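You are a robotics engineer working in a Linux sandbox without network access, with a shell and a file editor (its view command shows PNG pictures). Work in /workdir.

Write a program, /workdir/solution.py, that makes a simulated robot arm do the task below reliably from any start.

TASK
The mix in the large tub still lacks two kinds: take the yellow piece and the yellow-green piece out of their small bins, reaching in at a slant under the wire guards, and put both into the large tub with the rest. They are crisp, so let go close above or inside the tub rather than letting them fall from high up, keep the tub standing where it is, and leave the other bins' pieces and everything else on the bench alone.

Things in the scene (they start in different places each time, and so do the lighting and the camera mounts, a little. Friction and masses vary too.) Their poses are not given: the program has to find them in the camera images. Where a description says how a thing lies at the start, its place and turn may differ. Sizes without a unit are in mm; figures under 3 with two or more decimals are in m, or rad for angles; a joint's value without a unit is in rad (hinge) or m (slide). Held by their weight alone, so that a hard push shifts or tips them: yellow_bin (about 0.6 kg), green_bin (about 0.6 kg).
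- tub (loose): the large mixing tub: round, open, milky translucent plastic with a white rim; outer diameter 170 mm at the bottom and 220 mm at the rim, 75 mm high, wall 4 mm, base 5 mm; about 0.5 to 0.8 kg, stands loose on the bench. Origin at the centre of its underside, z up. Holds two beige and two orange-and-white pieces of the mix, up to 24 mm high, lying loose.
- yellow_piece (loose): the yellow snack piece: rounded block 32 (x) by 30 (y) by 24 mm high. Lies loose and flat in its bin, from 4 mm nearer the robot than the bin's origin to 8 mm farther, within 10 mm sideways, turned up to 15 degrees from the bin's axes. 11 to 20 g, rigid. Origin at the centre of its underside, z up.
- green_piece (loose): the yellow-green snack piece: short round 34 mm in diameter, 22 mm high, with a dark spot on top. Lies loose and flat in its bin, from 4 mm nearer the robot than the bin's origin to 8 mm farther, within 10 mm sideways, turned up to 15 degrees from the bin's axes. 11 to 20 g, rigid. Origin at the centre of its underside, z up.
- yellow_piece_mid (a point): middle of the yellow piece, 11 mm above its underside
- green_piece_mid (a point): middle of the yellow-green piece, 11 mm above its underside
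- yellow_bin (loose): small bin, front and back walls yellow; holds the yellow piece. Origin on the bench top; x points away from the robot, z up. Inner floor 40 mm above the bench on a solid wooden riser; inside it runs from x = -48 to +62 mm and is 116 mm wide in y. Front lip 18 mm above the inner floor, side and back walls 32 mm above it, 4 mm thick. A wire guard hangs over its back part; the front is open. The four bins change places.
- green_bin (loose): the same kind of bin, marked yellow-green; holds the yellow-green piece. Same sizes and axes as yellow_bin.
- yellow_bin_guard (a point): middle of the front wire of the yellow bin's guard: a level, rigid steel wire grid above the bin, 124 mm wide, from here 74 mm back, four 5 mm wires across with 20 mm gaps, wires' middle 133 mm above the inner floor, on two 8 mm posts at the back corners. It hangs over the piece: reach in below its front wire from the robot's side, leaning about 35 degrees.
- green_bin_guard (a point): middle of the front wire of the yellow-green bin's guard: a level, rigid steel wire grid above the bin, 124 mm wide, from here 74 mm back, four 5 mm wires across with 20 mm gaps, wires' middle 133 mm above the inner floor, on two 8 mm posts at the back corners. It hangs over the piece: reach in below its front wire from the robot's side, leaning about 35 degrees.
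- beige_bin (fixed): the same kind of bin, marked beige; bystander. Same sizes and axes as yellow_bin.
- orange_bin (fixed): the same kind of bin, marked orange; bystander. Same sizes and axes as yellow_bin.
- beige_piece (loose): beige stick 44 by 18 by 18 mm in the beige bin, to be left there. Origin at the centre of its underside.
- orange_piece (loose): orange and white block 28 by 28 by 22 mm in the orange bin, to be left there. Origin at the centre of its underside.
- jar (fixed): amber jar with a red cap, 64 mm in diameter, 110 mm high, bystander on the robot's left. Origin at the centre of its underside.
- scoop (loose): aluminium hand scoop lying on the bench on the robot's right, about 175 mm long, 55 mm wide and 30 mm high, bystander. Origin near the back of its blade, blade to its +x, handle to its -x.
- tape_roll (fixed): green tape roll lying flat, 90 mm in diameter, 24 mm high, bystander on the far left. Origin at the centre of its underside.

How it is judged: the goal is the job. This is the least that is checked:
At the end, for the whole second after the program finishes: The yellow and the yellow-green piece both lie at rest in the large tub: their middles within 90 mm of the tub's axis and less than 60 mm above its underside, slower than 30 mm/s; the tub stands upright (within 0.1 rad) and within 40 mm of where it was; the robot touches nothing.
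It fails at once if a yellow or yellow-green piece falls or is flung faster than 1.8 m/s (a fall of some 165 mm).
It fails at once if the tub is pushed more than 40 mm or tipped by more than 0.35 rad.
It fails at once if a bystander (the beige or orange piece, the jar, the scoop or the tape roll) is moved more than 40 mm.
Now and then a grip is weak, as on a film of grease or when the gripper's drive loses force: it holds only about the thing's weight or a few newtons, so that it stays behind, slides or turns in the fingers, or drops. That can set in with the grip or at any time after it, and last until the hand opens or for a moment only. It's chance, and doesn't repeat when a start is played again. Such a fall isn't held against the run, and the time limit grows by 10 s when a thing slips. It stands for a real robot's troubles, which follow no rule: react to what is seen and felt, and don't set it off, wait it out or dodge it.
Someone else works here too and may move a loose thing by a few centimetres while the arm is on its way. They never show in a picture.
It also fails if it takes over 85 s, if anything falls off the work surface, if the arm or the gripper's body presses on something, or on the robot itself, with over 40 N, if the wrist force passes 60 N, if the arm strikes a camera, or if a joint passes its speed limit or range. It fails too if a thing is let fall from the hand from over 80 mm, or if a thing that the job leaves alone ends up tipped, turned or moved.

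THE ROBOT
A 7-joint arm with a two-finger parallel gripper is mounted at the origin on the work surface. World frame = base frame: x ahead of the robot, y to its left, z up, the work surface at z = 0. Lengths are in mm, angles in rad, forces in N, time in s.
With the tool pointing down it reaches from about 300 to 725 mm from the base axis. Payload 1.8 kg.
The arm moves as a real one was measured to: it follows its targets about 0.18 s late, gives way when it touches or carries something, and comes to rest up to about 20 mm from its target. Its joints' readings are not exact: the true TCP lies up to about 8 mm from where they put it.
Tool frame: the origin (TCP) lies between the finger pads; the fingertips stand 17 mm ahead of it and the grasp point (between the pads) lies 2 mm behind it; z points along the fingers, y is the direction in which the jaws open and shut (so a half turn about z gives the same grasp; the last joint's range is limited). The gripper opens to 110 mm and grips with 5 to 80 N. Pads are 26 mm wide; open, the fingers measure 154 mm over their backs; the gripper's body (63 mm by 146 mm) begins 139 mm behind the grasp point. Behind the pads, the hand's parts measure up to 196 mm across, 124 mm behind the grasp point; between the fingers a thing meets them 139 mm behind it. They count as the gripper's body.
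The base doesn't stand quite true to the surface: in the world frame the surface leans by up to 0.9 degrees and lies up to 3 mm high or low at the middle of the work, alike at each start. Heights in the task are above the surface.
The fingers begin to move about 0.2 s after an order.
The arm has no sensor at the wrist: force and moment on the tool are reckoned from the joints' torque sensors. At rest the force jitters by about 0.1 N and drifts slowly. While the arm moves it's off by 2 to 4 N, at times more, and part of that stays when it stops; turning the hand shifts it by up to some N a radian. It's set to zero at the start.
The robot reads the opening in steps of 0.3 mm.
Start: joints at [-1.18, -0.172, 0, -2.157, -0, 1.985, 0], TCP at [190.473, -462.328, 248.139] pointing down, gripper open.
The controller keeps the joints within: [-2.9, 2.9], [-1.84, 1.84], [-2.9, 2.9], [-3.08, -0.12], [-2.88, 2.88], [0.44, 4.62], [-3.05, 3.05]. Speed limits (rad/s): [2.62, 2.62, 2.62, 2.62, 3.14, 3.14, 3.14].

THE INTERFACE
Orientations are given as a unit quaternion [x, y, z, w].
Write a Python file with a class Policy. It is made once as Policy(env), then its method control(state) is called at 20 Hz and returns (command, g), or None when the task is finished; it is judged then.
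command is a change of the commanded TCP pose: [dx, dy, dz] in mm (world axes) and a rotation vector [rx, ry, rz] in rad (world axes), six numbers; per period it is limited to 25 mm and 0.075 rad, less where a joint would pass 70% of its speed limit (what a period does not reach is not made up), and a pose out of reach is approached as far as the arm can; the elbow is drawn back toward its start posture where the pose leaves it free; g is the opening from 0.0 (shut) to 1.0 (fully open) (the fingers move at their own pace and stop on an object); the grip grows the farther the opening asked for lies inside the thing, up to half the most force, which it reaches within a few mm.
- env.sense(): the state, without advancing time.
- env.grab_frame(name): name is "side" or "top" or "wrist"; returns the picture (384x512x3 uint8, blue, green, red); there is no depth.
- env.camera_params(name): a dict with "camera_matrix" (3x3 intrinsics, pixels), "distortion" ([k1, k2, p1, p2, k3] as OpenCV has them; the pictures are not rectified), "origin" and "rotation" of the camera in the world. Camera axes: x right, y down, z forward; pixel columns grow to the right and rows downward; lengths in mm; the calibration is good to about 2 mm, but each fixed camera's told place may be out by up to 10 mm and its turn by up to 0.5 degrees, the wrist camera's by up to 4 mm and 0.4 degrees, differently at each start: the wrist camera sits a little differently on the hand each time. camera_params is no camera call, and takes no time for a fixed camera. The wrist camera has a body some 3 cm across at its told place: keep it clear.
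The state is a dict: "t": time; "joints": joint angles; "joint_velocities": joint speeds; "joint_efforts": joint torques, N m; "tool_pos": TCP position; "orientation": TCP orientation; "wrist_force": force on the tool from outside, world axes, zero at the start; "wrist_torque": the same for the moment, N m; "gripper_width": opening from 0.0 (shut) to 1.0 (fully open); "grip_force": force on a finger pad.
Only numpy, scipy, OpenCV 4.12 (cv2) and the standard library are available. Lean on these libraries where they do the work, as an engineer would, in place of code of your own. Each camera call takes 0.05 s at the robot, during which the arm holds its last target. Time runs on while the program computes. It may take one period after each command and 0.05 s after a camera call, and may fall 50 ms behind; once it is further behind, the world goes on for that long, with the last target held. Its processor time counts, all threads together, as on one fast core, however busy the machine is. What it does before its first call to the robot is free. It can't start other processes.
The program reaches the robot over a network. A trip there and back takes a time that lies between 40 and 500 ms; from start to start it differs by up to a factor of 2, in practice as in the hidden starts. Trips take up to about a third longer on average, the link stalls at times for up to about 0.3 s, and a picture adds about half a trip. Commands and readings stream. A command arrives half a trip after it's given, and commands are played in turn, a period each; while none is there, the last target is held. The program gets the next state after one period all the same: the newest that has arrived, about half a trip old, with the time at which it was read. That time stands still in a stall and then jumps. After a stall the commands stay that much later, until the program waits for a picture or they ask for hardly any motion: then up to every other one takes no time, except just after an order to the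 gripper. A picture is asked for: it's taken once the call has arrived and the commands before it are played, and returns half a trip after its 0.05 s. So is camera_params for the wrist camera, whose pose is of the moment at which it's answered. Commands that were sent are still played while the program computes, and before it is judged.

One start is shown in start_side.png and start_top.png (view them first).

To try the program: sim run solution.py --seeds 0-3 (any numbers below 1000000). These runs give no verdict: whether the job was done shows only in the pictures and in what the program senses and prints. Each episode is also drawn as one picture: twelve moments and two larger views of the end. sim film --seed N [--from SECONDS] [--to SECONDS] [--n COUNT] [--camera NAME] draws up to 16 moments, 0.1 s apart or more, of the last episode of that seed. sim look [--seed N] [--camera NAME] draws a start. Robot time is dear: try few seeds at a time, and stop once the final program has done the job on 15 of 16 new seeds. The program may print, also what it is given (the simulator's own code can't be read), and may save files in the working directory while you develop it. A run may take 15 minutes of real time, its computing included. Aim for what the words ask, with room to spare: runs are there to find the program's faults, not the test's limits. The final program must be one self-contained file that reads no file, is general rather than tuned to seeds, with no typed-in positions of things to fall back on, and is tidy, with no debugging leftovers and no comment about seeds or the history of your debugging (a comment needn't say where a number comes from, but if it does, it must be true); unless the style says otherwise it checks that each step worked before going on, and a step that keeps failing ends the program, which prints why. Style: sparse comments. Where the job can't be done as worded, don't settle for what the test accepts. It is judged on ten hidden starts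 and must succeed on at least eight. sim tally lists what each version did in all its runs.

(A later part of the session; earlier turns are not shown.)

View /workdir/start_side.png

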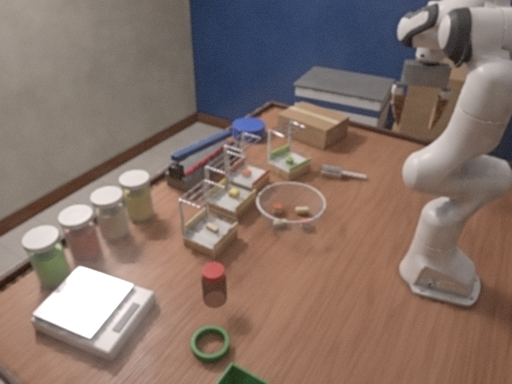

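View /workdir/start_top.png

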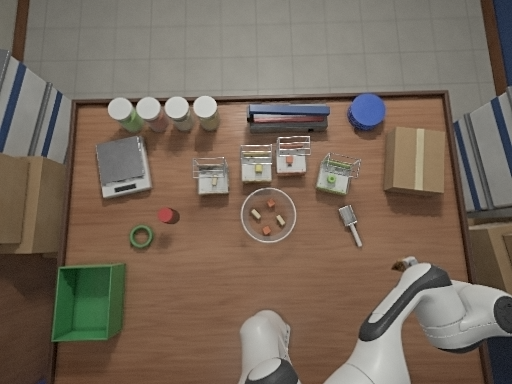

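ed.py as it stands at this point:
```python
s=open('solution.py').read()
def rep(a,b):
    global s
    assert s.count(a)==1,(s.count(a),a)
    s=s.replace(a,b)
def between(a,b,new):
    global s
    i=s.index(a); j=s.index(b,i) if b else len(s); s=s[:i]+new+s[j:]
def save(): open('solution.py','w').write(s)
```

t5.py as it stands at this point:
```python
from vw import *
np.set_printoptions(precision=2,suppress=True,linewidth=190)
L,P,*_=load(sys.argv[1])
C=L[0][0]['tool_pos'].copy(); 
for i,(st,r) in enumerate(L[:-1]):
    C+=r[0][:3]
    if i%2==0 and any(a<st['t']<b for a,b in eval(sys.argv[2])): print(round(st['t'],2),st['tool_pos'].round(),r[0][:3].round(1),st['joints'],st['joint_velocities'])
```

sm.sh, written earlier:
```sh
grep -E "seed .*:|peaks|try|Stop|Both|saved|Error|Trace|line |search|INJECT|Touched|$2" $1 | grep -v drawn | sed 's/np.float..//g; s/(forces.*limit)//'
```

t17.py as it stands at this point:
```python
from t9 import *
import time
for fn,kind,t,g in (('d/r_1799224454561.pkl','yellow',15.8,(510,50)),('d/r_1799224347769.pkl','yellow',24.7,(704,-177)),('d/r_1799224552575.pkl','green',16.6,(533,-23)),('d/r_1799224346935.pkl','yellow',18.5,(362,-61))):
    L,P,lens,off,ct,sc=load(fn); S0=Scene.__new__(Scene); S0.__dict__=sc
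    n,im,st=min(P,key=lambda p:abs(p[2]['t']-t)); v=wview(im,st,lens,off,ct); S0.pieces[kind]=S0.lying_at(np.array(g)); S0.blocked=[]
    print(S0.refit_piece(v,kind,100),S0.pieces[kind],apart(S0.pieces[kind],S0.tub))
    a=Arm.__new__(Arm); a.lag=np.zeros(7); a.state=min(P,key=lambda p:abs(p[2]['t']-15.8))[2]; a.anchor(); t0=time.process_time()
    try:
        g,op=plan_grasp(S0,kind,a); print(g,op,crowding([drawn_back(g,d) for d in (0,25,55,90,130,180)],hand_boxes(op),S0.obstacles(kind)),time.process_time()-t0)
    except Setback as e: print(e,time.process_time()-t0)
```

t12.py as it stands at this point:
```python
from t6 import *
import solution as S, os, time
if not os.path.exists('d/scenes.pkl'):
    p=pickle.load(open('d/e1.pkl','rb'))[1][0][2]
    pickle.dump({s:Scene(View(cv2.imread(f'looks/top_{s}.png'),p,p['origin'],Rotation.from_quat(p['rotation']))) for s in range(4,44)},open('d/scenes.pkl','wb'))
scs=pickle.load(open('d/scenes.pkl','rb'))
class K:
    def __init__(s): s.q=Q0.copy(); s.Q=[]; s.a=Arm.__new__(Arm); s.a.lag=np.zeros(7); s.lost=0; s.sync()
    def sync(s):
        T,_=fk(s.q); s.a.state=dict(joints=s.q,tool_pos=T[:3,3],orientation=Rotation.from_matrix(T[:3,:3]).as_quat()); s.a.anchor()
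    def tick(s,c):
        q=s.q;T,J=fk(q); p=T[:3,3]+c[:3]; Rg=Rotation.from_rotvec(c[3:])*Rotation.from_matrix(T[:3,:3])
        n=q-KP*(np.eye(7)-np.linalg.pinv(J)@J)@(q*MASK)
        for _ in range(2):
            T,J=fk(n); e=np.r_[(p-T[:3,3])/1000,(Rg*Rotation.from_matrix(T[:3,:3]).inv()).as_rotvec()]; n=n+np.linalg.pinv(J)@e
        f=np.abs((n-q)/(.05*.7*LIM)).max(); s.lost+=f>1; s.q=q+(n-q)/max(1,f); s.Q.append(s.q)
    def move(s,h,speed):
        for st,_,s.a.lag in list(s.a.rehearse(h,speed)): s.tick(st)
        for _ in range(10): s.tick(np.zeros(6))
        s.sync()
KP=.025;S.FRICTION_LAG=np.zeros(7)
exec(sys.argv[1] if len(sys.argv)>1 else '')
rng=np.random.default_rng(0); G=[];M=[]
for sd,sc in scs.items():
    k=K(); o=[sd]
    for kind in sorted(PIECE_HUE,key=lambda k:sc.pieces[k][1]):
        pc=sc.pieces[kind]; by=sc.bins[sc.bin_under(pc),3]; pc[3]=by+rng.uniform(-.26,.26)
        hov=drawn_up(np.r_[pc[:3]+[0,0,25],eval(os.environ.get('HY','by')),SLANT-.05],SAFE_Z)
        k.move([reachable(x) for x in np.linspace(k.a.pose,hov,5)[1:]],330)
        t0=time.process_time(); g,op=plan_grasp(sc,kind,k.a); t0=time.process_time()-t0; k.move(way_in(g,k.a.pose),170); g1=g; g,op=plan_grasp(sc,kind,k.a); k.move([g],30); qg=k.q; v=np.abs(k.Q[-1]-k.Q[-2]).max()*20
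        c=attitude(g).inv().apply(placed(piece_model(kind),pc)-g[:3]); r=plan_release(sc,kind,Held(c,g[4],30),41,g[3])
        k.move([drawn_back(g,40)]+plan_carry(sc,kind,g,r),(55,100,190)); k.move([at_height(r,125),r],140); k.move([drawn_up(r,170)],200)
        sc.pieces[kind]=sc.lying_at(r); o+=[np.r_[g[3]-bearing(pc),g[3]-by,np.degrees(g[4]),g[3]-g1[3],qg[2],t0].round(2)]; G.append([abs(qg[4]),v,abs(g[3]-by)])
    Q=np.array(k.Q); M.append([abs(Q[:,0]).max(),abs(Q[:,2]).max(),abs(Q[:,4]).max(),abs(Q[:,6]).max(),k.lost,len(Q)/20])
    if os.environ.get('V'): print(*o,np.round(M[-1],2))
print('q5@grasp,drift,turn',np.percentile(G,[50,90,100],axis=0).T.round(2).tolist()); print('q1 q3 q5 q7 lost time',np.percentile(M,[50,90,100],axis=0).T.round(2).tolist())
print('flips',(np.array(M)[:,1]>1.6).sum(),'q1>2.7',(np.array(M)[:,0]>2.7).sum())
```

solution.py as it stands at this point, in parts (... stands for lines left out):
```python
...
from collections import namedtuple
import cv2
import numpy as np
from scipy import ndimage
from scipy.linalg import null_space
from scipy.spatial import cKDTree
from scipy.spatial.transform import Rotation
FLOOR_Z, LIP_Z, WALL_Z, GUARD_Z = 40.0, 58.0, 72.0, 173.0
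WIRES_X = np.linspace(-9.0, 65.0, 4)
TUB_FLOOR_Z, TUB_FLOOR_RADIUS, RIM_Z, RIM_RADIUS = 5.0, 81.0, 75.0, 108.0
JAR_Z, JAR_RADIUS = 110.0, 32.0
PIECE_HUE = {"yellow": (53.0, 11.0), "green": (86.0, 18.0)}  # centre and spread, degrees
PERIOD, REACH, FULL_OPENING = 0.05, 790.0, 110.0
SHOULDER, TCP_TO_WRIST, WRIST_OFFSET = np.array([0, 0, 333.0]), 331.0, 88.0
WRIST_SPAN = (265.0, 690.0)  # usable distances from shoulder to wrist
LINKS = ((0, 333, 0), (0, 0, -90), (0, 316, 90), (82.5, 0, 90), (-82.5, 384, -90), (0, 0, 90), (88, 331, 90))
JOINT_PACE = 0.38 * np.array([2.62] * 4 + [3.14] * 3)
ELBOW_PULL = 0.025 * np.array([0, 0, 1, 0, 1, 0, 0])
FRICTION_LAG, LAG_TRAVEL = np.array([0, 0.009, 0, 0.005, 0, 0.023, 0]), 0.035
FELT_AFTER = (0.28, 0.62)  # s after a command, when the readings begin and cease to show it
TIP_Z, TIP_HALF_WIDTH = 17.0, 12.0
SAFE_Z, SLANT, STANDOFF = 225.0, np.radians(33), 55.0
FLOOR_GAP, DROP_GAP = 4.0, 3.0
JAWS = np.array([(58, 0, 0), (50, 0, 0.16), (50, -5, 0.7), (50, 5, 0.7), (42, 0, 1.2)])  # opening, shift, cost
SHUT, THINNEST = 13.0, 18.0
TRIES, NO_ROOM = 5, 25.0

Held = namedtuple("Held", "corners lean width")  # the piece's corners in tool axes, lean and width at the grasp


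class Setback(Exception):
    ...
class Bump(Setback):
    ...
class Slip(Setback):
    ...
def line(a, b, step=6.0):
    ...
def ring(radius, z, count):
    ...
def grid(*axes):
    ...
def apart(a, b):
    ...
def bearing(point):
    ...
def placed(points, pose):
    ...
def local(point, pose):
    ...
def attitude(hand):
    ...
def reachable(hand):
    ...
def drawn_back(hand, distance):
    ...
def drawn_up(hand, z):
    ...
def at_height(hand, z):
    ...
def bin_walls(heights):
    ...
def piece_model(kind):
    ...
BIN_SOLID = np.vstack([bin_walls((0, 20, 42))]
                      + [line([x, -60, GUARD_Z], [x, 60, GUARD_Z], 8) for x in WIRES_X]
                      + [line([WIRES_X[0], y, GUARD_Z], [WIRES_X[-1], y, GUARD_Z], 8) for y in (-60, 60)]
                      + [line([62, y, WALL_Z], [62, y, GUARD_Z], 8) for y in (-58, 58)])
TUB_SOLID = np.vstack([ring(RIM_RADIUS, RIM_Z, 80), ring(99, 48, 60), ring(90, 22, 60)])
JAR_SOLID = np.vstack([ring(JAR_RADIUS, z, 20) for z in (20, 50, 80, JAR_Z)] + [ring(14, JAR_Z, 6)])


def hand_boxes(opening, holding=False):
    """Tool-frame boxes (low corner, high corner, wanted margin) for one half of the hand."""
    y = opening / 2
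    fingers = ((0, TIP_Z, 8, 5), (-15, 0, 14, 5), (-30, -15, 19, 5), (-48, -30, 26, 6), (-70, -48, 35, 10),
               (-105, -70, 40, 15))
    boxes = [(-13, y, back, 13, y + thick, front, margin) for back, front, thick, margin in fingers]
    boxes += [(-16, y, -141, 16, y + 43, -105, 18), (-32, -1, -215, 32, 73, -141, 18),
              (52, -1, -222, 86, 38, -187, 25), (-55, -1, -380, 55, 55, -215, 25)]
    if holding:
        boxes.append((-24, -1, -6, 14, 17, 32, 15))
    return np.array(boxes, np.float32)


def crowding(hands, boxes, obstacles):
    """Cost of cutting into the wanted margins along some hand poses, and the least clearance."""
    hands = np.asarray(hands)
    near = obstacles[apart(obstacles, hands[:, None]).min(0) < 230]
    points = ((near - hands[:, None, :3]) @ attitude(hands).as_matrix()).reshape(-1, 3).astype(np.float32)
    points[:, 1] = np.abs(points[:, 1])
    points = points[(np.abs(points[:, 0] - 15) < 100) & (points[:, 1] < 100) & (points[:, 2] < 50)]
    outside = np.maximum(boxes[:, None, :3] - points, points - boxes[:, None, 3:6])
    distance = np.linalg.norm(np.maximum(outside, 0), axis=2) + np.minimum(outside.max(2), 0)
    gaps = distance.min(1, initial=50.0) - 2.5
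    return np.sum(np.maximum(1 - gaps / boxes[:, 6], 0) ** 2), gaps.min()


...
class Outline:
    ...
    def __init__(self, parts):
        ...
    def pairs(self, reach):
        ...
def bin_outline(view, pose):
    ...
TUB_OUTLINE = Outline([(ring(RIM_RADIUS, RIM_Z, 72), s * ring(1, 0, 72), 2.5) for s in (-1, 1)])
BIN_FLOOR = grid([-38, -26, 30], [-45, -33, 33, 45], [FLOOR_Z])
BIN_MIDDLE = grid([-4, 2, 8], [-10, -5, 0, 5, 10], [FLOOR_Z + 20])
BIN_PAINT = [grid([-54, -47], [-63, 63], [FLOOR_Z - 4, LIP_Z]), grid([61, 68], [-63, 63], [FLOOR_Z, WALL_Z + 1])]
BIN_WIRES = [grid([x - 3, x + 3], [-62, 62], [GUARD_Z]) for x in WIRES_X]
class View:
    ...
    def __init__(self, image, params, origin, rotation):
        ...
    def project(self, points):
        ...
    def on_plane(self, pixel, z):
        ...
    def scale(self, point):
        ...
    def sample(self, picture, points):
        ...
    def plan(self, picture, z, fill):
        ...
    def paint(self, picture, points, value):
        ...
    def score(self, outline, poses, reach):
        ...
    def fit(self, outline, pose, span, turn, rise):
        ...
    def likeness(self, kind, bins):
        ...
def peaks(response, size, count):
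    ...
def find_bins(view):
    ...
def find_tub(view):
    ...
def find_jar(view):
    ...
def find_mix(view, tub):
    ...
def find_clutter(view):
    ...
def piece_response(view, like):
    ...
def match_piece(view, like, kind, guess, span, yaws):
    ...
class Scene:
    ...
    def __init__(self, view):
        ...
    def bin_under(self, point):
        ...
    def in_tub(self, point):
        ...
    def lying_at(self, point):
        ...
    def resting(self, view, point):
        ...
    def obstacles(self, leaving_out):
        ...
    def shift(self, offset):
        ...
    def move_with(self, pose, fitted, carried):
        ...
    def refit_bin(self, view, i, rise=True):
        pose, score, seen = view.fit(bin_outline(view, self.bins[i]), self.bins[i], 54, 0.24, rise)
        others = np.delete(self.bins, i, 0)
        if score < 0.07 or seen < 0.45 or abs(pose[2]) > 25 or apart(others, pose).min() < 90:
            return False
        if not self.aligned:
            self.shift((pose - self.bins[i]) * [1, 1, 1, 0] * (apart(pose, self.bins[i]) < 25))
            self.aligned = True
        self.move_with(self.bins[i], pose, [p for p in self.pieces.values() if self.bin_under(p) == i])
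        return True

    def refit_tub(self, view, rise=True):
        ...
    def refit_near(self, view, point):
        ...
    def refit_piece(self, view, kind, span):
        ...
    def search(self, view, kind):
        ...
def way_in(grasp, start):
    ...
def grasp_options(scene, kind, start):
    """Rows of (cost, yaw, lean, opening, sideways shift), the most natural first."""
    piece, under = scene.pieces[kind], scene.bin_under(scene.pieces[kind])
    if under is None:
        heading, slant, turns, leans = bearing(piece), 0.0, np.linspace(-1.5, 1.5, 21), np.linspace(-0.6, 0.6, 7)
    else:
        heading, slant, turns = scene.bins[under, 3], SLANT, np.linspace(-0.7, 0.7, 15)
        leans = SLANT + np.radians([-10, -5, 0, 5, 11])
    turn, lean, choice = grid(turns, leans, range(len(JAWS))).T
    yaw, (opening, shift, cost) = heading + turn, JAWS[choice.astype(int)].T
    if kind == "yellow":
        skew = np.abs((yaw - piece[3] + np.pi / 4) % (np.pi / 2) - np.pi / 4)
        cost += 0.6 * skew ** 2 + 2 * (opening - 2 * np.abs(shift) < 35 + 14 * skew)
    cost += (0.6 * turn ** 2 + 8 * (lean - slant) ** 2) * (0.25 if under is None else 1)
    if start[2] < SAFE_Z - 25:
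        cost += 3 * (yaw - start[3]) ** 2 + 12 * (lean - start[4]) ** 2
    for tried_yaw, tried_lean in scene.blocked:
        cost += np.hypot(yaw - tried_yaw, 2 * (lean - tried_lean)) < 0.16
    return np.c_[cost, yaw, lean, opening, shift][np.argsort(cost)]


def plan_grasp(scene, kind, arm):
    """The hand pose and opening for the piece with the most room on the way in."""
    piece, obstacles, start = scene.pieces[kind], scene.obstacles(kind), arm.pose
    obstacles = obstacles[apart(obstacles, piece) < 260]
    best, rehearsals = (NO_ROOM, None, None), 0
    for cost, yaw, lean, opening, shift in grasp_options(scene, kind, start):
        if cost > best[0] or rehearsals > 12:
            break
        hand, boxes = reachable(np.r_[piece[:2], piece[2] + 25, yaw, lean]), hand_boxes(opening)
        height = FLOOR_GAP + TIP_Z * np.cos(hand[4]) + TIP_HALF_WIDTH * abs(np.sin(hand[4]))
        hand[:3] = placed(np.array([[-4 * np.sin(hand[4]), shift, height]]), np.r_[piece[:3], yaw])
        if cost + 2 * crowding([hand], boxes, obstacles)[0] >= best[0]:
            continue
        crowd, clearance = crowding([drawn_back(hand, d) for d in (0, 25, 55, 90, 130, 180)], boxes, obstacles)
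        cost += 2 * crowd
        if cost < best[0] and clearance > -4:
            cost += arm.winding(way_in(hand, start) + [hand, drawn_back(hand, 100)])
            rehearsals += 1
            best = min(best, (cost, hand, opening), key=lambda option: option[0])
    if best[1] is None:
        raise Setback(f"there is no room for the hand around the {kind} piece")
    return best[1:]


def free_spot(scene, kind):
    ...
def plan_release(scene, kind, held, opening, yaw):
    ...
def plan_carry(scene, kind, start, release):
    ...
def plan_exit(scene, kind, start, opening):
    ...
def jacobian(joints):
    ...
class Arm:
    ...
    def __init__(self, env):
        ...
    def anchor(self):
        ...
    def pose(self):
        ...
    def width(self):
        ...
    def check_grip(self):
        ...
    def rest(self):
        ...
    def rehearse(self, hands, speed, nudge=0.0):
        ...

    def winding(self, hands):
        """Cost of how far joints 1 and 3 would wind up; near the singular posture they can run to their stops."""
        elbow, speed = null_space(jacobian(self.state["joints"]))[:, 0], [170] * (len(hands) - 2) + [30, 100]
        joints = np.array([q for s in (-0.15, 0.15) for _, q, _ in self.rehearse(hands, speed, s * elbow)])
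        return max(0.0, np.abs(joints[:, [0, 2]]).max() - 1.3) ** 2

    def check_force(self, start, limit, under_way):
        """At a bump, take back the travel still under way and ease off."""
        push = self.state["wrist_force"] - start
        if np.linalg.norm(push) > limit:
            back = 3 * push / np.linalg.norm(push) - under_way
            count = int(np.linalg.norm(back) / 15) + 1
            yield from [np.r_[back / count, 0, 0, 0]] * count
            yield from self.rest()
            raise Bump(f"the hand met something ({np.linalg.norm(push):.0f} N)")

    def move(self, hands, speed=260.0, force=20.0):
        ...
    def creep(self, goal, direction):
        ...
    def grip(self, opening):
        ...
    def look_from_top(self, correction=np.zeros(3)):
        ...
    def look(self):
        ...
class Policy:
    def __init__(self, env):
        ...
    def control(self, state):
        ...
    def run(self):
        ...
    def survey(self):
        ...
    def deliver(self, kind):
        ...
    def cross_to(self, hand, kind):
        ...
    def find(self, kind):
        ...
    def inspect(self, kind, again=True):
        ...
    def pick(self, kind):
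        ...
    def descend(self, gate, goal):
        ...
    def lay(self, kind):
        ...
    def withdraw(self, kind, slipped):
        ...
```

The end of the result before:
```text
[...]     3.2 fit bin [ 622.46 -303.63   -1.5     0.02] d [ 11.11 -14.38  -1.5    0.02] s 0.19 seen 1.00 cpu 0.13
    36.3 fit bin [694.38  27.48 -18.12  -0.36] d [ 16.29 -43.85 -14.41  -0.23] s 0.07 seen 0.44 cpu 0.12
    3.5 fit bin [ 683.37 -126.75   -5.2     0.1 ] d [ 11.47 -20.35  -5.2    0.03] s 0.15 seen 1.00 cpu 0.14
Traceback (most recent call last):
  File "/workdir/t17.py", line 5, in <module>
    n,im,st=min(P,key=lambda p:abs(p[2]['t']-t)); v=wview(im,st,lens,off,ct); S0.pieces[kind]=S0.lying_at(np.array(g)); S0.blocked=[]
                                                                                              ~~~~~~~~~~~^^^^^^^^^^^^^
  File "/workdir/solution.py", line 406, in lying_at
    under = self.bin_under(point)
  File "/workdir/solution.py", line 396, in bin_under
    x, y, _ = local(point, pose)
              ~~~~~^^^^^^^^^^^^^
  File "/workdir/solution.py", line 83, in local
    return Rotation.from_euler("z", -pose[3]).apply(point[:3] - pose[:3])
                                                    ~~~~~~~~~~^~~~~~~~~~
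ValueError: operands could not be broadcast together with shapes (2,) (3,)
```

```bash
cd /workdir; python3 - <<'E'
from ed import *
rep("if score < 0.07 or seen < 0.45 or abs(pose[2]) > 25 or","if score < (0.095 if rise else 0.06) or seen < 0.45 or abs(pose[2] - self.bins[i, 2]) > 16 or")
rep("self.bins[i]) < 25))","self.bins[i]) < 33))")
save()
E
sed -i 's/np.array(g))/np.r_[g,0.])/' t17.py; OMP_NUM_THREADS=1 python3 t17.py; grep -hE "fit bin" o1.txt o2.txt | sed 's/.* s \(0\...\) seen \(....\).*/\1/' | sort | uniq -c | head -8;  grep -hE "fit tub" o1.txt o2.txt | sed 's/.* s \(0\...\) seen \(....\).*/\1/' | sort | uniq -c | head -3
```

```text
True [511.14  50.18   5.89   0.52] 118.43862643492538
[511.6   49.53  28.93  -0.95  -0.2 ] 58.0 (np.float32(0.028785618), np.float32(8.303368)) 0.7196678380000001
True [ 704.02 -176.02   36.27    2.36] 337.50630765855885
[ 701.57 -176.28   61.06    0.11    0.66] 50.0 (np.float32(0.13665882), np.float32(4.87788)) 1.3579975330000003
True [535.14 -26.48   7.96   0.  ] 107.06174464848375
[535.14 -26.48  28.96   0.55   0.  ] 50.0 (np.float32(0.02066625), np.float32(4.682659)) 0.8151426080000004
True [363.26 -60.13   5.22   1.31] 160.7382421468016
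[363.26 -60.13  26.22   1.04   0.  ] 58.0 (np.float32(0.0), np.float32(37.243202)) 0.6138984700000005
      1 0.07
      2 0.12
      2 0.13
      6 0.14
      4 0.15
     12 0.16
     10 0.17
     11 0.18
      3 0.17
      6 0.18
      7 0.19
```

```bash
cd /workdir; python3 - <<'E'
from ed import *
between('def hand_boxes','def crowding','''def hand_boxes(opening, holding=False):
    """Tool-frame boxes (low corner, high corner, wanted margin) around the hand and the space it closes on."""
    y = opening / 2
    parts = [(-13, 13, y + thick, back, front, margin) for back, front, thick, margin in FINGER_TAPER]
    parts += [(-16, 16, y + 43, -141, -105, 18), (-32, 32, 73, -215, -141, 18),  # carriers, body
              (52, 86, 38, -222, -187, 25), (-55, 55, 55, -380, -215, 25)]  # camera, wrist
    if holding:
        parts.append((-24, 14, 17, -6, 32, 15))
    return np.array([(x0, -half, z0, x1, half, z1, margin) for x0, x1, half, z0, z1, margin in parts], np.float32)


''')
rep("SAFE_Z, SLANT,","FINGER_TAPER = ((0, TIP_Z, 8, 5), (-15, 0, 14, 5), (-30, -15, 19, 5), (-48, -30, 26, 6), (-70, -48, 35, 10),\n                (-105, -70, 40, 15))  # tool z from and to, thickness, wanted margin\nSAFE_Z, SLANT,")
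rep("    points[:, 1] = np.abs(points[:, 1])\n","")
rep("(points[:, 1] < 100)","(np.abs(points[:, 1]) < 100)")
save()
E
OMP_NUM_THREADS=1 python3 t17.py; python3 mkdbg.py x_drop.py; sim run dbg.py --seeds 200,202,205,206,207,208 > o2.txt 2>&1;  bash sm.sh o2.txt "rough|plan_grasp|creep"
```

```text
True [511.14  50.18   5.89   0.52] 118.43862643492538
[511.84  48.79  30.22  -1.1   -0.4 ] 58.0 (np.float32(0.019936113), np.float32(8.896227)) 0.8288762850000002
True [ 704.02 -176.02   36.27    2.36] 337.50630765855885
[ 701.57 -176.28   61.06    0.11    0.66] 50.0 (np.float32(0.13665882), np.float32(4.87788)) 1.2951235409999997
True [535.14 -26.48   7.96   0.  ] 107.06174464848375
there is no room for the hand around the green piece 2.004772371
True [363.26 -60.13   5.22   1.31] 160.7382421468016
[363.26 -60.13  26.22   1.04   0.  ] 58.0 (np.float32(0.0), np.float32(36.56854)) 0.6517596780000003
seed 200: ran (36.11 s, 0.93 s of it while the program computed)
  peaks : {'wrist_N': 2.64, 'joint_speed': 0.38}
    3.5 match_piece rough q 0.69 at [655.5    2.41  40.1    0.  ] cpu 0.02
    3.5 plan_grasp (array([653.37,   2.23,  64.89,   0.08,   0.58]), (58.0)) clr ((0.0), (6.162834)) cpu 0.42
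    5.9 match_piece rough q 0.71 at [655.82   4.31  40.1    0.  ] cpu 0.01
    5.9 plan_grasp (array([653.68,   4.12,  64.89,   0.09,   0.58]), (58.0)) clr ((0.0), (5.431851)) cpu 0.13
    8.1   creep 41 err [-1.09 -0.49  2.28] max off 2.3 dFmax 2.0 gfmax 0.0 [-0.21  0.29  0.31 -2.39  0.63  3.27 -0.7 ]
    10.5 INJECT drop at [581.61  22.26 129.7 ]
    yellow piece, try 1: the piece slipped from the fingers.
    15.9 match_piece rough q 0.50 at [421.71  98.55  11.8    0.79] cpu 0.02
    18.0 match_piece rough q 0.79 at [639.95 159.08  42.33   0.  ] cpu 0.01
    18.0 plan_grasp (array([637.49, 158.64,  67.12,   0.14,   0.58]), (58.0)) clr ((0.0), (6.373209)) cpu 0.14
    20.5 match_piece rough q 0.82 at [637.82 160.2   39.36   0.  ] cpu 0.01
    20.5 plan_grasp (array([635.46, 159.9 ,  64.15,   0.15,   0.58]), (58.0)) clr ((0.0), (5.563465)) cpu 0.12
    22.7   creep 42 err [-1.35 -0.44  2.39] max off 0.4 dFmax 1.5 gfmax 0.0 [ 0.3   0.3  -0.17 -2.31 -1.07  3.19  1.09]
    31.0   creep 39 err [-1.66 -1.78  1.15] max off 2.5 dFmax 2.4 gfmax 40.0 [ 1.63 -0.29 -1.39 -2.87  0.38  3.23 -0.97]
    34.5 match_piece rough q 0.79 at [445.76 148.2   14.78   0.  ] cpu 0.00
    Both pieces lie in the tub.
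    saved d/r_1799224822747.pkl q4min -2.8707340973912134
seed 202: ran (53.45 s, 1.09 s of it while the program computed)
  peaks : {'wrist_N': 2.39, 'joint_speed': 0.46}
    3.3 match_piece rough q 0.73 at [ 671.29 -185.14   37.7     0.  ] cpu 0.02
    3.3 plan_grasp (array([ 668.27, -185.32,   62.49,    0.09,    0.58]), (58.0)) clr ((0.0), (7.3693047)) cpu 0.12
    5.5 match_piece rough q 0.74 at [ 672.2  -182.9    36.89    0.  ] cpu 0.01
    5.5 plan_grasp (array([ 669.81, -182.9 ,   61.69,    0.09,    0.58]), (58.0)) clr ((0.0), (7.121338)) cpu 0.11
    8.1   creep 49 err [-0.36  0.06  2.91] max off 1.4 dFmax 2.3 gfmax 0.0 [-0.45  0.38  0.22 -2.16  1.03  3.   -1.36]
    9.6 INJECT drop at [ 670.26 -189.4    77.87]
    yellow piece, try 1: the piece slipped from the fingers.
    15.1 match_piece rough q 0.71 at [ 656.06 -184.87   39.11    0.79] cpu 0.02
    15.1 plan_grasp (array([ 653.66, -185.66,   63.9 ,    0.39,    0.58]), (58.0)) clr ((0.0), (8.801786)) cpu 0.15
    17.8 match_piece rough q 0.72 at [ 656.78 -183.16   36.1     0.79] cpu 0.00
    17.8 plan_grasp (array([ 655.34, -184.4 ,   60.89,    0.39,    0.58]), (58.0)) clr ((0.0), (8.475655)) cpu 0.11
    21.1   creep 44 err [-0.53 -0.4   2.68] max off 1.6 dFmax 1.2 gfmax 0.0 [-0.48  0.37  0.14 -2.12  0.99  2.75 -1.64]
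    30.4   creep 41 err [-2.52 -1.07 -0.07] max off 3.1 dFmax 1.8 gfmax 39.7 [-0.95 -0.33  1.23 -2.86 -0.5   2.94  1.6 ]
    33.5 match_piece rough q 0.72 at [428.62  30.49   8.68   0.79] cpu 0.01
    36.0 match_piece rough q 0.80 at [671.6  181.07  37.8    0.  ] cpu 0.01
    36.0 plan_grasp (array([669.84, 180.66,  62.59,   0.24,   0.58]), (58.0)) clr ((0.0062448233), (5.2791877)) cpu 0.38
    38.5 match_piece rough q 0.81 at [670.06 183.78  37.8    0.  ] cpu 0.00
    38.5 plan_grasp (array([667.23, 183.26,  62.59,   0.24,   0.58]), (58.0)) clr ((0.0020363147), (5.161463)) cpu 0.10
    41.0   creep 47 err [-0.78 -0.23  2.78] max off 0.9 dFmax 2.5 gfmax 0.0 [ 0.31  0.36 -0.04 -2.3  -0.    3.23  0.03]
    48.8   creep 43 err [-1.48  0.35  2.11] max off 1.8 dFmax 2.9 gfmax 40.0 [ 0.03 -0.07  0.09 -2.76 -0.53  2.94  0.95]
    51.9 match_piece rough q 0.83 at [460.79  64.67  10.17   0.  ] cpu 0.00
    Both pieces lie in the tub.
    saved d/r_1799224874400.pkl q4min -2.8581143087163707
seed 205: ran (54.26 s, 1.36 s of it while the program computed)
  peaks : {'wrist_N': 2.74, 'joint_speed': 0.44}
    3.7 match_piece rough q 0.73 at [632.22 -81.37  45.3    0.  ] cpu 0.01
    3.7 plan_grasp (array([629.85, -80.73,  70.09,   0.1 ,   0.58]), (58.0)) clr ((0.0), (6.4478645)) cpu 0.26
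    6.0 match_piece rough q 0.78 at [633.36 -79.52  43.05   0.  ] cpu 0.00
    6.0 plan_grasp (array([631.28, -79.15,  67.84,   0.09,   0.58]), (58.0)) clr ((0.0), (6.6686335)) cpu 0.11
    8.3   creep 43 err [-1.17 -0.64  2.4 ] max off 0.5 dFmax 2.6 gfmax 0.0 [-0.04  0.24  0.01 -2.32  1.37  3.06 -1.49]
    10.3 INJECT drop at [607.73 -83.18 116.52]
    green piece, try 1: the piece slipped from the fingers.
    15.2 match_piece rough q 0.78 at [ 567.38 -112.59    5.3     0.  ] cpu 0.01
    16.5 match_piece rough q 0.80 at [ 566.99 -113.52    6.78    0.  ] cpu 0.01
    16.5 plan_grasp (array([ 565.4 , -113.47,   26.88,   -0.05,    0.2 ]), (58.0)) clr ((0.14318632), (3.1080017)) cpu 0.54
    18.8 match_piece rough q 0.82 at [ 567.26 -109.81    3.83    0.  ] cpu 0.00
    18.8 plan_grasp (array([ 566.47, -109.77,   26.88,   -0.04,    0.2 ]), (58.0)) clr ((0.15535884), (3.0292206)) cpu 0.11
    22.1   creep 64 err [-1.63  0.19  2.73] max off 5.3 dFmax 1.6 gfmax 0.0 [-0.21  0.23  0.02 -2.38  0.03  2.82 -0.16]
    30.3   creep 40 err [ 0.51 -0.16  2.52] max off 1.5 dFmax 1.0 gfmax 40.0 [ 0.02 -0.02  0.08 -2.63 -0.16  2.7   0.76]
    33.1 match_piece rough q 0.82 at [461.63  32.43  12.5    0.  ] cpu 0.00
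    35.3 match_piece rough q 0.70 at [674.03 106.57  45.3    0.  ] cpu 0.02
    35.3 plan_grasp (array([672.67, 106.47,  70.1 ,  -0.01,   0.58]), (58.0)) clr ((0.0), (5.2205343)) cpu 0.26
    37.9 match_piece rough q 0.72 at [672.67 108.21  43.84   0.  ] cpu 0.00
    37.9 plan_grasp (array([670.07, 108.7 ,  68.63,   0.  ,   0.58]), (58.0)) clr ((0.0), (5.873788)) cpu 0.21
    41.0   creep 57 err [1.96 1.02 2.22] max off 2.9 dFmax 1.5 gfmax 0.0 [ 0.38  0.34 -0.31 -2.27 -0.81  3.21  0.94]
    49.0   creep 43 err [0.32 1.22 2.07] max off 2.0 dFmax 2.4 gfmax 39.7 [ 0.    0.03  0.03 -2.63 -1.61  3.08  1.74]
    52.7 match_piece rough q 0.70 at [494.28  82.65  14.56   0.  ] cpu 0.01
    Both pieces lie in the tub.
    saved d/r_1799224862346.pkl q4min -2.8515193357850426
seed 206: ran (55.07 s, 1.25 s of it while the program computed)
  peaks : {'wrist_N': 3.34, 'joint_speed': 0.39}
    3.2 match_piece rough q 0.71 at [ 645.09 -168.23   40.      0.  ] cpu 0.02
    3.2 plan_grasp (array([ 642.95, -167.85,   64.79,   -0.17,    0.58]), (58.0)) clr ((0.02030577), (4.2875085)) cpu 0.28
    5.4 match_piece rough q 0.73 at [ 646.62 -167.64   40.      0.  ] cpu 0.00
    5.4 plan_grasp (array([ 644.48, -167.27,   64.79,   -0.17,    0.58]), (58.0)) clr ((0.027602684), (4.169297)) cpu 0.12
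    7.9   creep 49 err [-0.11 -0.67  2.68] max off 2.1 dFmax 1.7 gfmax 0.0 [-0.48  0.32  0.29 -2.37  0.45  3.27 -0.55]
    10.1 INJECT drop at [ 595.92 -155.89  128.87]
    yellow piece, try 1: the piece slipped from the fingers.
    14.7 match_piece rough q 0.27 at [ 514.28 -198.38   11.8     0.79] cpu 0.02
    16.1 match_piece rough q 0.42 at [ 516.03 -200.77    6.8     0.79] cpu 0.02
    16.1 plan_grasp (array([ 513.17, -200.82,   29.85,   -0.22,   -0.2 ]), (58.0)) clr ((0.18787844), (6.0042706)) cpu 0.97
    19.2 match_piece rough q 0.41 at [ 515.16 -199.73    6.8     0.79] cpu 0.00
    19.2 plan_grasp (array([ 516.74, -200.07,   29.85,   -0.22,   -0.2 ]), (58.0)) clr ((0.037090056), (9.277403)) cpu 0.11
    21.5   creep 45 err [ 0.24 -0.55  2.67] max off 1.1 dFmax 1.3 gfmax 0.0 [-0.38  0.42  0.02 -1.93 -0.04  2.15 -0.09]
    30.2   creep 61 err [ 0.25 -0.18  3.19] max off 2.7 dFmax 3.5 gfmax 40.0 [-0.47  0.07 -0.03 -2.45 -0.03  2.35 -0.08]
    32.9 match_piece rough q 0.57 at [ 365.26 -211.71    8.03    0.  ] cpu 0.00
    36.1 match_piece rough q 0.75 at [624.34 331.75  42.9    0.  ] cpu 0.01
    36.1 plan_grasp (array([622.33, 330.75,  67.69,   0.45,   0.58]), (58.0)) clr ((0.0), (5.961982)) cpu 0.42
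    38.6 match_piece rough q 0.78 at [622.71 333.57  42.11   0.  ] cpu 0.00
    38.6 plan_grasp (array([620.68, 332.46,  66.9 ,   0.45,   0.58]), (58.0)) clr ((0.0), (6.1022787)) cpu 0.11
    41.0   creep 47 err [-0.82 -0.26  2.47] max off 0.9 dFmax 2.4 gfmax 0.0 [ 0.53  0.38 -0.07 -2.25 -0.25  3.2   0.3 ]
    50.8   creep 52 err [-1.19  2.14  1.66] max off 3.6 dFmax 2.1 gfmax 40.0 [ 0.04 -0.16 -0.46 -2.86  0.32  2.97 -0.78]
    53.5 match_piece rough q 0.80 at [ 399.82 -164.97   10.91    0.  ] cpu 0.00
    Both pieces lie in the tub.
    saved d/r_1799224873407.pkl q4min -2.9030486495441457
seed 207: ran (60.44 s, 1.88 s of it while the program computed)
  peaks : {'wrist_N': 2.23, 'joint_speed': 0.42}
    3.0 match_piece rough q 0.58 at [ 612.31 -308.92   43.      0.  ] cpu 0.02
    3.0 plan_grasp (array([ 610.21, -308.75,   67.79,   -0.13,    0.58]), (58.0)) clr ((0.0), (7.750849)) cpu 0.15
    5.2 match_piece rough q 0.68 at [ 615.96 -307.31   41.52    0.  ] cpu 0.01
    5.2 plan_grasp (array([ 613.48, -307.05,   66.31,   -0.14,    0.58]), (58.0)) clr ((0.0), (7.105221)) cpu 0.11
    7.8   creep 50 err [-0.45  0.17  2.71] max off 1.2 dFmax 1.7 gfmax 0.0 [-0.62  0.35  0.2  -2.19  1.07  3.01 -1.36]
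    9.6 INJECT drop at [ 596.22 -305.47  103.28]
    yellow piece, try 1: the piece slipped from the fingers.
    15.5 match_piece rough q 0.38 at [ 649.17 -294.7     3.      0.  ] cpu 0.02
    17.5 match_piece rough q 0.45 at [ 651.97 -287.59   42.91    0.  ] cpu 0.02
    17.5 plan_grasp (array([ 649.37, -292.04,   67.48,    0.27,    0.77]), (50.0)) clr ((1.4360092), (0.71297455)) cpu 1.91
    21.0 match_piece rough q 0.59 at [ 648.   -283.92   40.64    0.  ] cpu 0.01
    21.0 plan_grasp (array([ 647.55, -289.52,   65.21,    0.37,    0.77]), (50.0)) clr ((1.4073105), (0.39271092)) cpu 1.58
    25.3   creep 58 err [-1.28 -0.7   2.63] max off 2.7 dFmax 2.6 gfmax 0.2 [-0.78  0.48  0.18 -1.99  1.24  2.52 -2.05]
    35.6   creep 35 err [0.   0.27 2.26] max off 1.3 dFmax 1.5 gfmax 40.0 [ 0.21 -0.05  0.05 -2.68  0.88  2.7  -1.78]
    38.7 match_piece rough q 0.58 at [429.18 152.38  15.28   0.  ] cpu 0.01
    41.6 match_piece rough q 0.77 at [548.67 335.19  46.67   0.  ] cpu 0.01
    41.6 plan_grasp (array([546.95, 335.  ,  71.31,   0.07,   0.49]), (58.0)) clr ((0.009489501), (4.7100782)) cpu 1.30
    44.2 match_piece rough q 0.81 at [550.3  334.28  43.75   0.  ] cpu 0.00
    44.2 plan_grasp (array([548.24, 334.08,  68.54,  -0.03,   0.58]), (58.0)) clr ((0.0), (5.717349)) cpu 0.24
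    47.9   creep 45 err [-0.78  0.02  2.68] max off 2.0 dFmax 1.6 gfmax 0.0 [ 0.57  0.26  0.03 -2.26 -1.16  2.77  1.69]
    55.7   creep 42 err [0.49 0.13 2.35] max off 2.8 dFmax 1.2 gfmax 40.0 [ 0.37 -0.03 -0.13 -2.74 -0.22  3.01  0.34]
    58.9 match_piece rough q 0.83 at [469.31 126.95  13.18   0.  ] cpu 0.00
    Both pieces lie in the tub.
    saved d/r_1799225010661.pkl q4min -2.8122529502497255
seed 208: ran (58.56 s, 1.03 s of it while the program computed)
  peaks : {'wrist_N': 2.83, 'joint_speed': 0.71}
    3.5 match_piece rough q 0.76 at [ 614.24 -264.62   40.      0.  ] cpu 0.02
    3.5 plan_grasp (array([ 612.06, -264.64,   64.79,    0.01,    0.58]), (58.0)) clr ((0.0), (6.341469)) cpu 0.13
    5.8 match_piece rough q 0.77 at [ 614.18 -262.58   41.5     0.  ] cpu 0.00
    5.8 plan_grasp (array([ 611.68, -261.93,   66.29,    0.01,    0.58]), (58.0)) clr ((0.0), (5.67157)) cpu 0.11
    7.9   creep 41 err [-1.57 -0.49  2.04] max off 0.5 dFmax 2.8 gfmax 0.0 [-0.49  0.3   0.1  -2.22  1.17  2.92 -1.53]
    10.2 INJECT drop at [ 573.31 -261.03  137.06]
    green piece, try 1: the piece slipped from the fingers.
    16.8 match_piece rough q 0.81 at [ 478.78 -211.65    0.      0.  ] cpu 0.01
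    18.4 match_piece rough q 0.78 at [ 479.01 -210.62    7.5     0.  ] cpu 0.01
    18.4 plan_grasp (array([ 479.08, -210.69,   27.72,   -1.16,    0.  ]), (58.0)) clr ((0.0), (13.266022)) cpu 0.37
    21.4 match_piece rough q 0.74 at [ 477.41 -210.61    6.72    0.  ] cpu 0.00
    21.4 plan_grasp (array([ 477.41, -210.61,   27.72,   -1.17,    0.  ]), (58.0)) clr ((0.0), (12.58849)) cpu 0.10
    24.0   creep 52 err [-0.81  0.38  2.86] max off 2.3 dFmax 2.4 gfmax 0.0 [-0.46  0.19  0.04 -2.34  0.    2.54  0.72]
    31.6   creep 34 err [0.25 0.66 2.31] max off 1.8 dFmax 1.9 gfmax 40.0 [-0.21 -0.02  0.04 -2.6  -0.    2.6   0.59]
    34.9 match_piece rough q 0.80 at [435.12 -78.18  11.53   0.  ] cpu 0.00
    37.5 match_piece rough q 0.72 at [575.62 167.91  43.     0.  ] cpu 0.02
    37.5 plan_grasp (array([573.45, 167.21,  67.79,   0.3 ,   0.58]), (58.0)) clr ((0.0), (8.465202)) cpu 0.52
    40.2 match_piece rough q 0.72 at [573.32 171.56  43.79   0.  ] cpu 0.00
    40.2 plan_grasp (array([571.54, 171.57,  68.58,   0.3 ,   0.58]), (58.0)) clr ((0.0), (8.778804)) cpu 0.12
    44.0   creep 73 err [-2.59 -1.58 -0.5 ] max off 5.0 dFmax 3.1 gfmax 0.0 [ 2.82 -0.27 -2.32 -2.49  1.16  3.42 -1.11]
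    53.3   creep 32 err [ 0.99 -0.53  2.31] max off 4.5 dFmax 1.8 gfmax 11.7 [ 1.62  0.35 -1.4  -2.78  0.74  3.15  0.11]
    56.9 match_piece rough q 0.69 at [476.58 -61.93  12.21   0.79] cpu 0.00
    Both pieces lie in the tub.
    saved d/r_1799225042214.pkl q4min -2.857847764838615
```

```bash
cd /workdir; python3 t5.py d/r_1799225042214.pkl "[(37,44.2)]" | awk 'NR%3==0'; python3 - <<'E'
from ed import *
between("JAWS =","SHUT, THIN","""JAWS = np.array([(58, 0, 0, 0), (50, 0, 0, 0.16), (50, 0, -5, 0.7), (50, 0, 5, 0.7), (50, -7, 0, 1.0),
                 (50, 7, 0, 1.0), (42, 0, 0, 1.2)])  # opening, shift ahead, shift aside, cost
""")
rep("(cost, yaw, lean, opening, sideways shift)","(cost, yaw, lean, opening, shift ahead, shift aside)")
rep("(opening, shift, cost) =","(opening, ahead, aside, cost) =")
rep("np.abs(shift)","np.abs(aside)")
rep("lean, opening, shift][","lean, opening, ahead, aside][")
rep("lean, opening, shift in","lean, opening, ahead, aside in")
rep("[[-4 * np.sin(hand[4]), shift, height]]","[[ahead - 4 * np.sin(hand[4]), aside, height]]")
between('''        joints = np.array([q for s in''','    def check_force','''        joints = np.array([q for nudge, skew in ((-0.15, 0), (0.15, 0), (0, -0.05), (0, 0.05))
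                           for _, q, _ in self.rehearse(np.add(hands, [0, 0, 0, skew, 0]), speed, nudge * elbow)])
        return max(0.0, np.abs(joints[:, [0, 2]]).max() - 1.3) ** 2

''')
rep("rehearsals > 12","rehearsals > 9")
save()
s=open('t12.py').read()
s=s.replace("k.move(way_in(g,k.a.pose),170); g1=g","k.move(np.array(way_in(g,k.a.pose))+rng.normal(size=5)*[3,4,3,.015,.01],170); g1=g").replace("rng=np.random.default_rng(0)","rng=np.random.default_rng(int(KP*1000))").replace("k.move([g],30)","k.move([g+[0,0,0,rng.normal()*.015,0]],25)").replace("abs(g[3]-by)])","abs(g[3]-by),t0,np.degrees(g[4])])")
open('t12.py','w').write(s)
E
export OMP_NUM_THREADS=1; python3 t17.py; for k in 18 23 26 32; do python3 t12.py "KP=.0$k" > a$k & done; wait; cat a18 a23 a26 a32
```

```text
37.86 [488. 154. 219.] [-1.3 -1.8  1. ] [ 0.18 -0.48  0.17 -2.75 -0.09  2.78  0.35] [ 0. -0. -0.  0. -0.  0.  0.]
38.17 [489. 154. 220.] [ 1.8 -0.3 -5.2] [ 0.2  -0.48  0.15 -2.76 -0.09  2.8   0.32] [ 0.23 -0.03 -0.34 -0.09  0.    0.16 -0.48]
38.46 [488. 137. 222.] [ 4.8  1.5 -6.7] [ 0.3  -0.52 -0.03 -2.82 -0.09  2.86  0.09] [ 0.26 -0.09 -0.52 -0.24  0.    0.28 -0.63]
38.76 [493. 139. 196.] [ 4.6  1.4 -7. ] [ 0.33 -0.45 -0.08 -2.86 -0.09  3.    0.03] [ 0.07  0.57 -0.04  0.   -0.    0.61 -0.  ]
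39.06 [511. 148. 155.] [ 0.4  0.1 -0.7] [ 0.36 -0.26 -0.1  -2.83 -0.07  3.15  0.02] [ 0.2   0.61 -0.17  0.19  0.15  0.42 -0.11]
39.36 [533. 157. 120.] [0. 0. 0.] [ 0.57 -0.09 -0.29 -2.76 -0.    3.25 -0.04] [ 0.84  0.41 -0.79  0.18  0.11  0.19 -0.08]
39.65 [540. 158. 112.] [0. 0. 0.] [ 0.65 -0.05 -0.37 -2.74  0.    3.27 -0.04] [ 0.03 -0.   -0.04  0.02 -0.    0.   -0.01]
40.4 [541. 157. 113.] [0.4 1.1 0.3] [ 0.65 -0.05 -0.37 -2.74  0.    3.27 -0.04] [-0.  0. -0. -0.  0. -0. -0.]
40.7 [541. 158. 113.] [ 0.4  0.2 -0.5] [ 0.64 -0.05 -0.37 -2.74  0.    3.27 -0.04] [-0.14  0.    0.19  0.01  0.03  0.   -0.  ]
41.0 [542. 163. 116.] [ 0.9  0.1 -1.6] [ 0.6  -0.05 -0.31 -2.73  0.01  3.27 -0.04] [ 0.01  0.   -0.01  0.01  0.01  0.    0.  ]
41.29 [543. 164. 112.] [ 1.2  0.2 -1.3] [ 0.9  -0.04 -0.62 -2.73 -0.03  3.27 -0.02] [ 1.59  0.06 -1.71  0.04 -0.52  0.02  0.34]
41.59 [544. 165. 106.] [ 1.   0.  -1.1] [ 1.42 -0.03 -1.16 -2.72 -0.09  3.28  0.02] [ 1.82  0.   -1.81  0.03 -0.    0.02 -0.  ]
41.89 [547. 168. 103.] [ 0.7 -0.2 -0.8] [ 1.97 -0.03 -1.68 -2.71 -0.01  3.29 -0.03] [ 1.85 -0.   -1.71  0.04  0.57  0.03 -0.42]
42.18 [551. 167. 102.] [ 0.7  0.4 -1.6] [ 2.47 -0.03 -2.14 -2.7   0.17  3.29 -0.17] [ 1.29 -0.   -1.17  0.04  0.59  0.02 -0.49]
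42.49 [555. 162. 102.] [ 0.2  0.5 -1. ] [ 2.78 -0.03 -2.42 -2.68  0.35  3.3  -0.32] [ 0.74 -0.05 -0.6   0.06  0.68  0.04 -0.57]
42.79 [557. 161.  95.] [ 0.2  0.7 -0.2] [ 2.89 -0.08 -2.46 -2.63  0.76  3.32 -0.68] [ 0.11 -0.21  0.13  0.28  1.48  0.06 -1.39]
43.09 [559. 164.  87.] [ 0.8  0.4 -1.1] [ 2.9  -0.13 -2.42 -2.56  1.05  3.34 -0.96] [-0.   -0.15  0.17  0.28  1.28  0.07 -1.22]
43.39 [564. 172.  85.] [ 0.4 -0.5 -1.3] [ 2.9  -0.18 -2.39 -2.51  1.19  3.36 -1.1 ] [-0.01 -0.14  0.07  0.06  0.    0.11 -0.  ]
43.68 [566. 174.  76.] [0.4 0.  0. ] [ 2.86 -0.22 -2.35 -2.5   1.18  3.4  -1.1 ] [-0.24 -0.19  0.22  0.03 -0.11  0.15  0.  ]
43.99 [569. 170.  68.] [0. 0. 0.] [ 2.82 -0.27 -2.32 -2.49  1.16  3.42 -1.11] [-0.04 -0.06  0.01  0.04  0.    0.01 -0.06]
True [511.14  50.18   5.89   0.52] 118.43862643492538
[511.84  48.79  30.22  -1.1   -0.4 ] 58.0 (np.float32(0.019936113), np.float32(8.896227)) 1.2674098249999999
True [ 704.02 -176.02   36.27    2.36] 337.50630765855885
[ 701.57 -176.28   61.06    0.11    0.66] 50.0 (np.float32(0.13665882), np.float32(4.87788)) 2.225084864
True [535.14 -26.48   7.96   0.  ] 107.06174464848375
there is no room for the hand around the green piece 2.7702979879999994
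True [363.26 -60.13   5.22   1.31] 160.7382421468016
[363.26 -60.13  26.22   1.04   0.  ] 58.0 (np.float32(0.0), np.float32(36.56854)) 1.1832624529999993
q5@grasp,drift,turn [[1.04, 1.5, 1.57], [0.08, 0.12, 0.15], [0.1, 0.2, 0.3], [0.5, 2.36, 2.74], [33.0, 33.0, 38.0]]
q1 q3 q5 q7 lost time [[1.17, 1.65, 1.84], [0.92, 1.63, 2.02], [1.27, 1.55, 1.57], [1.62, 1.93, 1.99], [0.0, 0.0, 0.0], [25.05, 27.06, 28.25]]
flips 5 q1>2.7 0
q5@grasp,drift,turn [[1.04, 1.43, 1.62], [0.1, 0.14, 0.23], [0.1, 0.2, 0.2], [0.51, 2.41, 2.83], [33.0, 33.0, 38.0]]
q1 q3 q5 q7 lost time [[1.17, 1.65, 1.82], [0.86, 1.66, 1.94], [1.26, 1.52, 1.62], [1.63, 1.92, 1.99], [0.0, 0.0, 2.0], [24.95, 27.0, 28.2]]
flips 6 q1>2.7 0
q5@grasp,drift,turn [[0.96, 1.42, 1.65], [0.1, 0.14, 0.24], [0.1, 0.2, 0.3], [0.5, 2.29, 2.76], [33.0, 33.0, 38.0]]
q1 q3 q5 q7 lost time [[1.17, 1.64, 1.83], [0.81, 1.42, 1.84], [1.25, 1.53, 1.65], [1.63, 1.92, 2.0], [0.0, 0.0, 0.0], [24.83, 26.73, 28.1]]
flips 4 q1>2.7 0
q5@grasp,drift,turn [[0.87, 1.42, 1.66], [0.12, 0.2, 0.3], [0.1, 0.2, 0.3], [0.49, 2.26, 2.96], [33.0, 33.0, 38.0]]
q1 q3 q5 q7 lost time [[1.17, 1.58, 1.68], [0.76, 1.46, 1.93], [1.2, 1.54, 1.66], [1.62, 1.91, 1.99], [0.0, 0.0, 1.0], [24.9, 27.06, 28.05]]
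flips 4 q1>2.7 0
```

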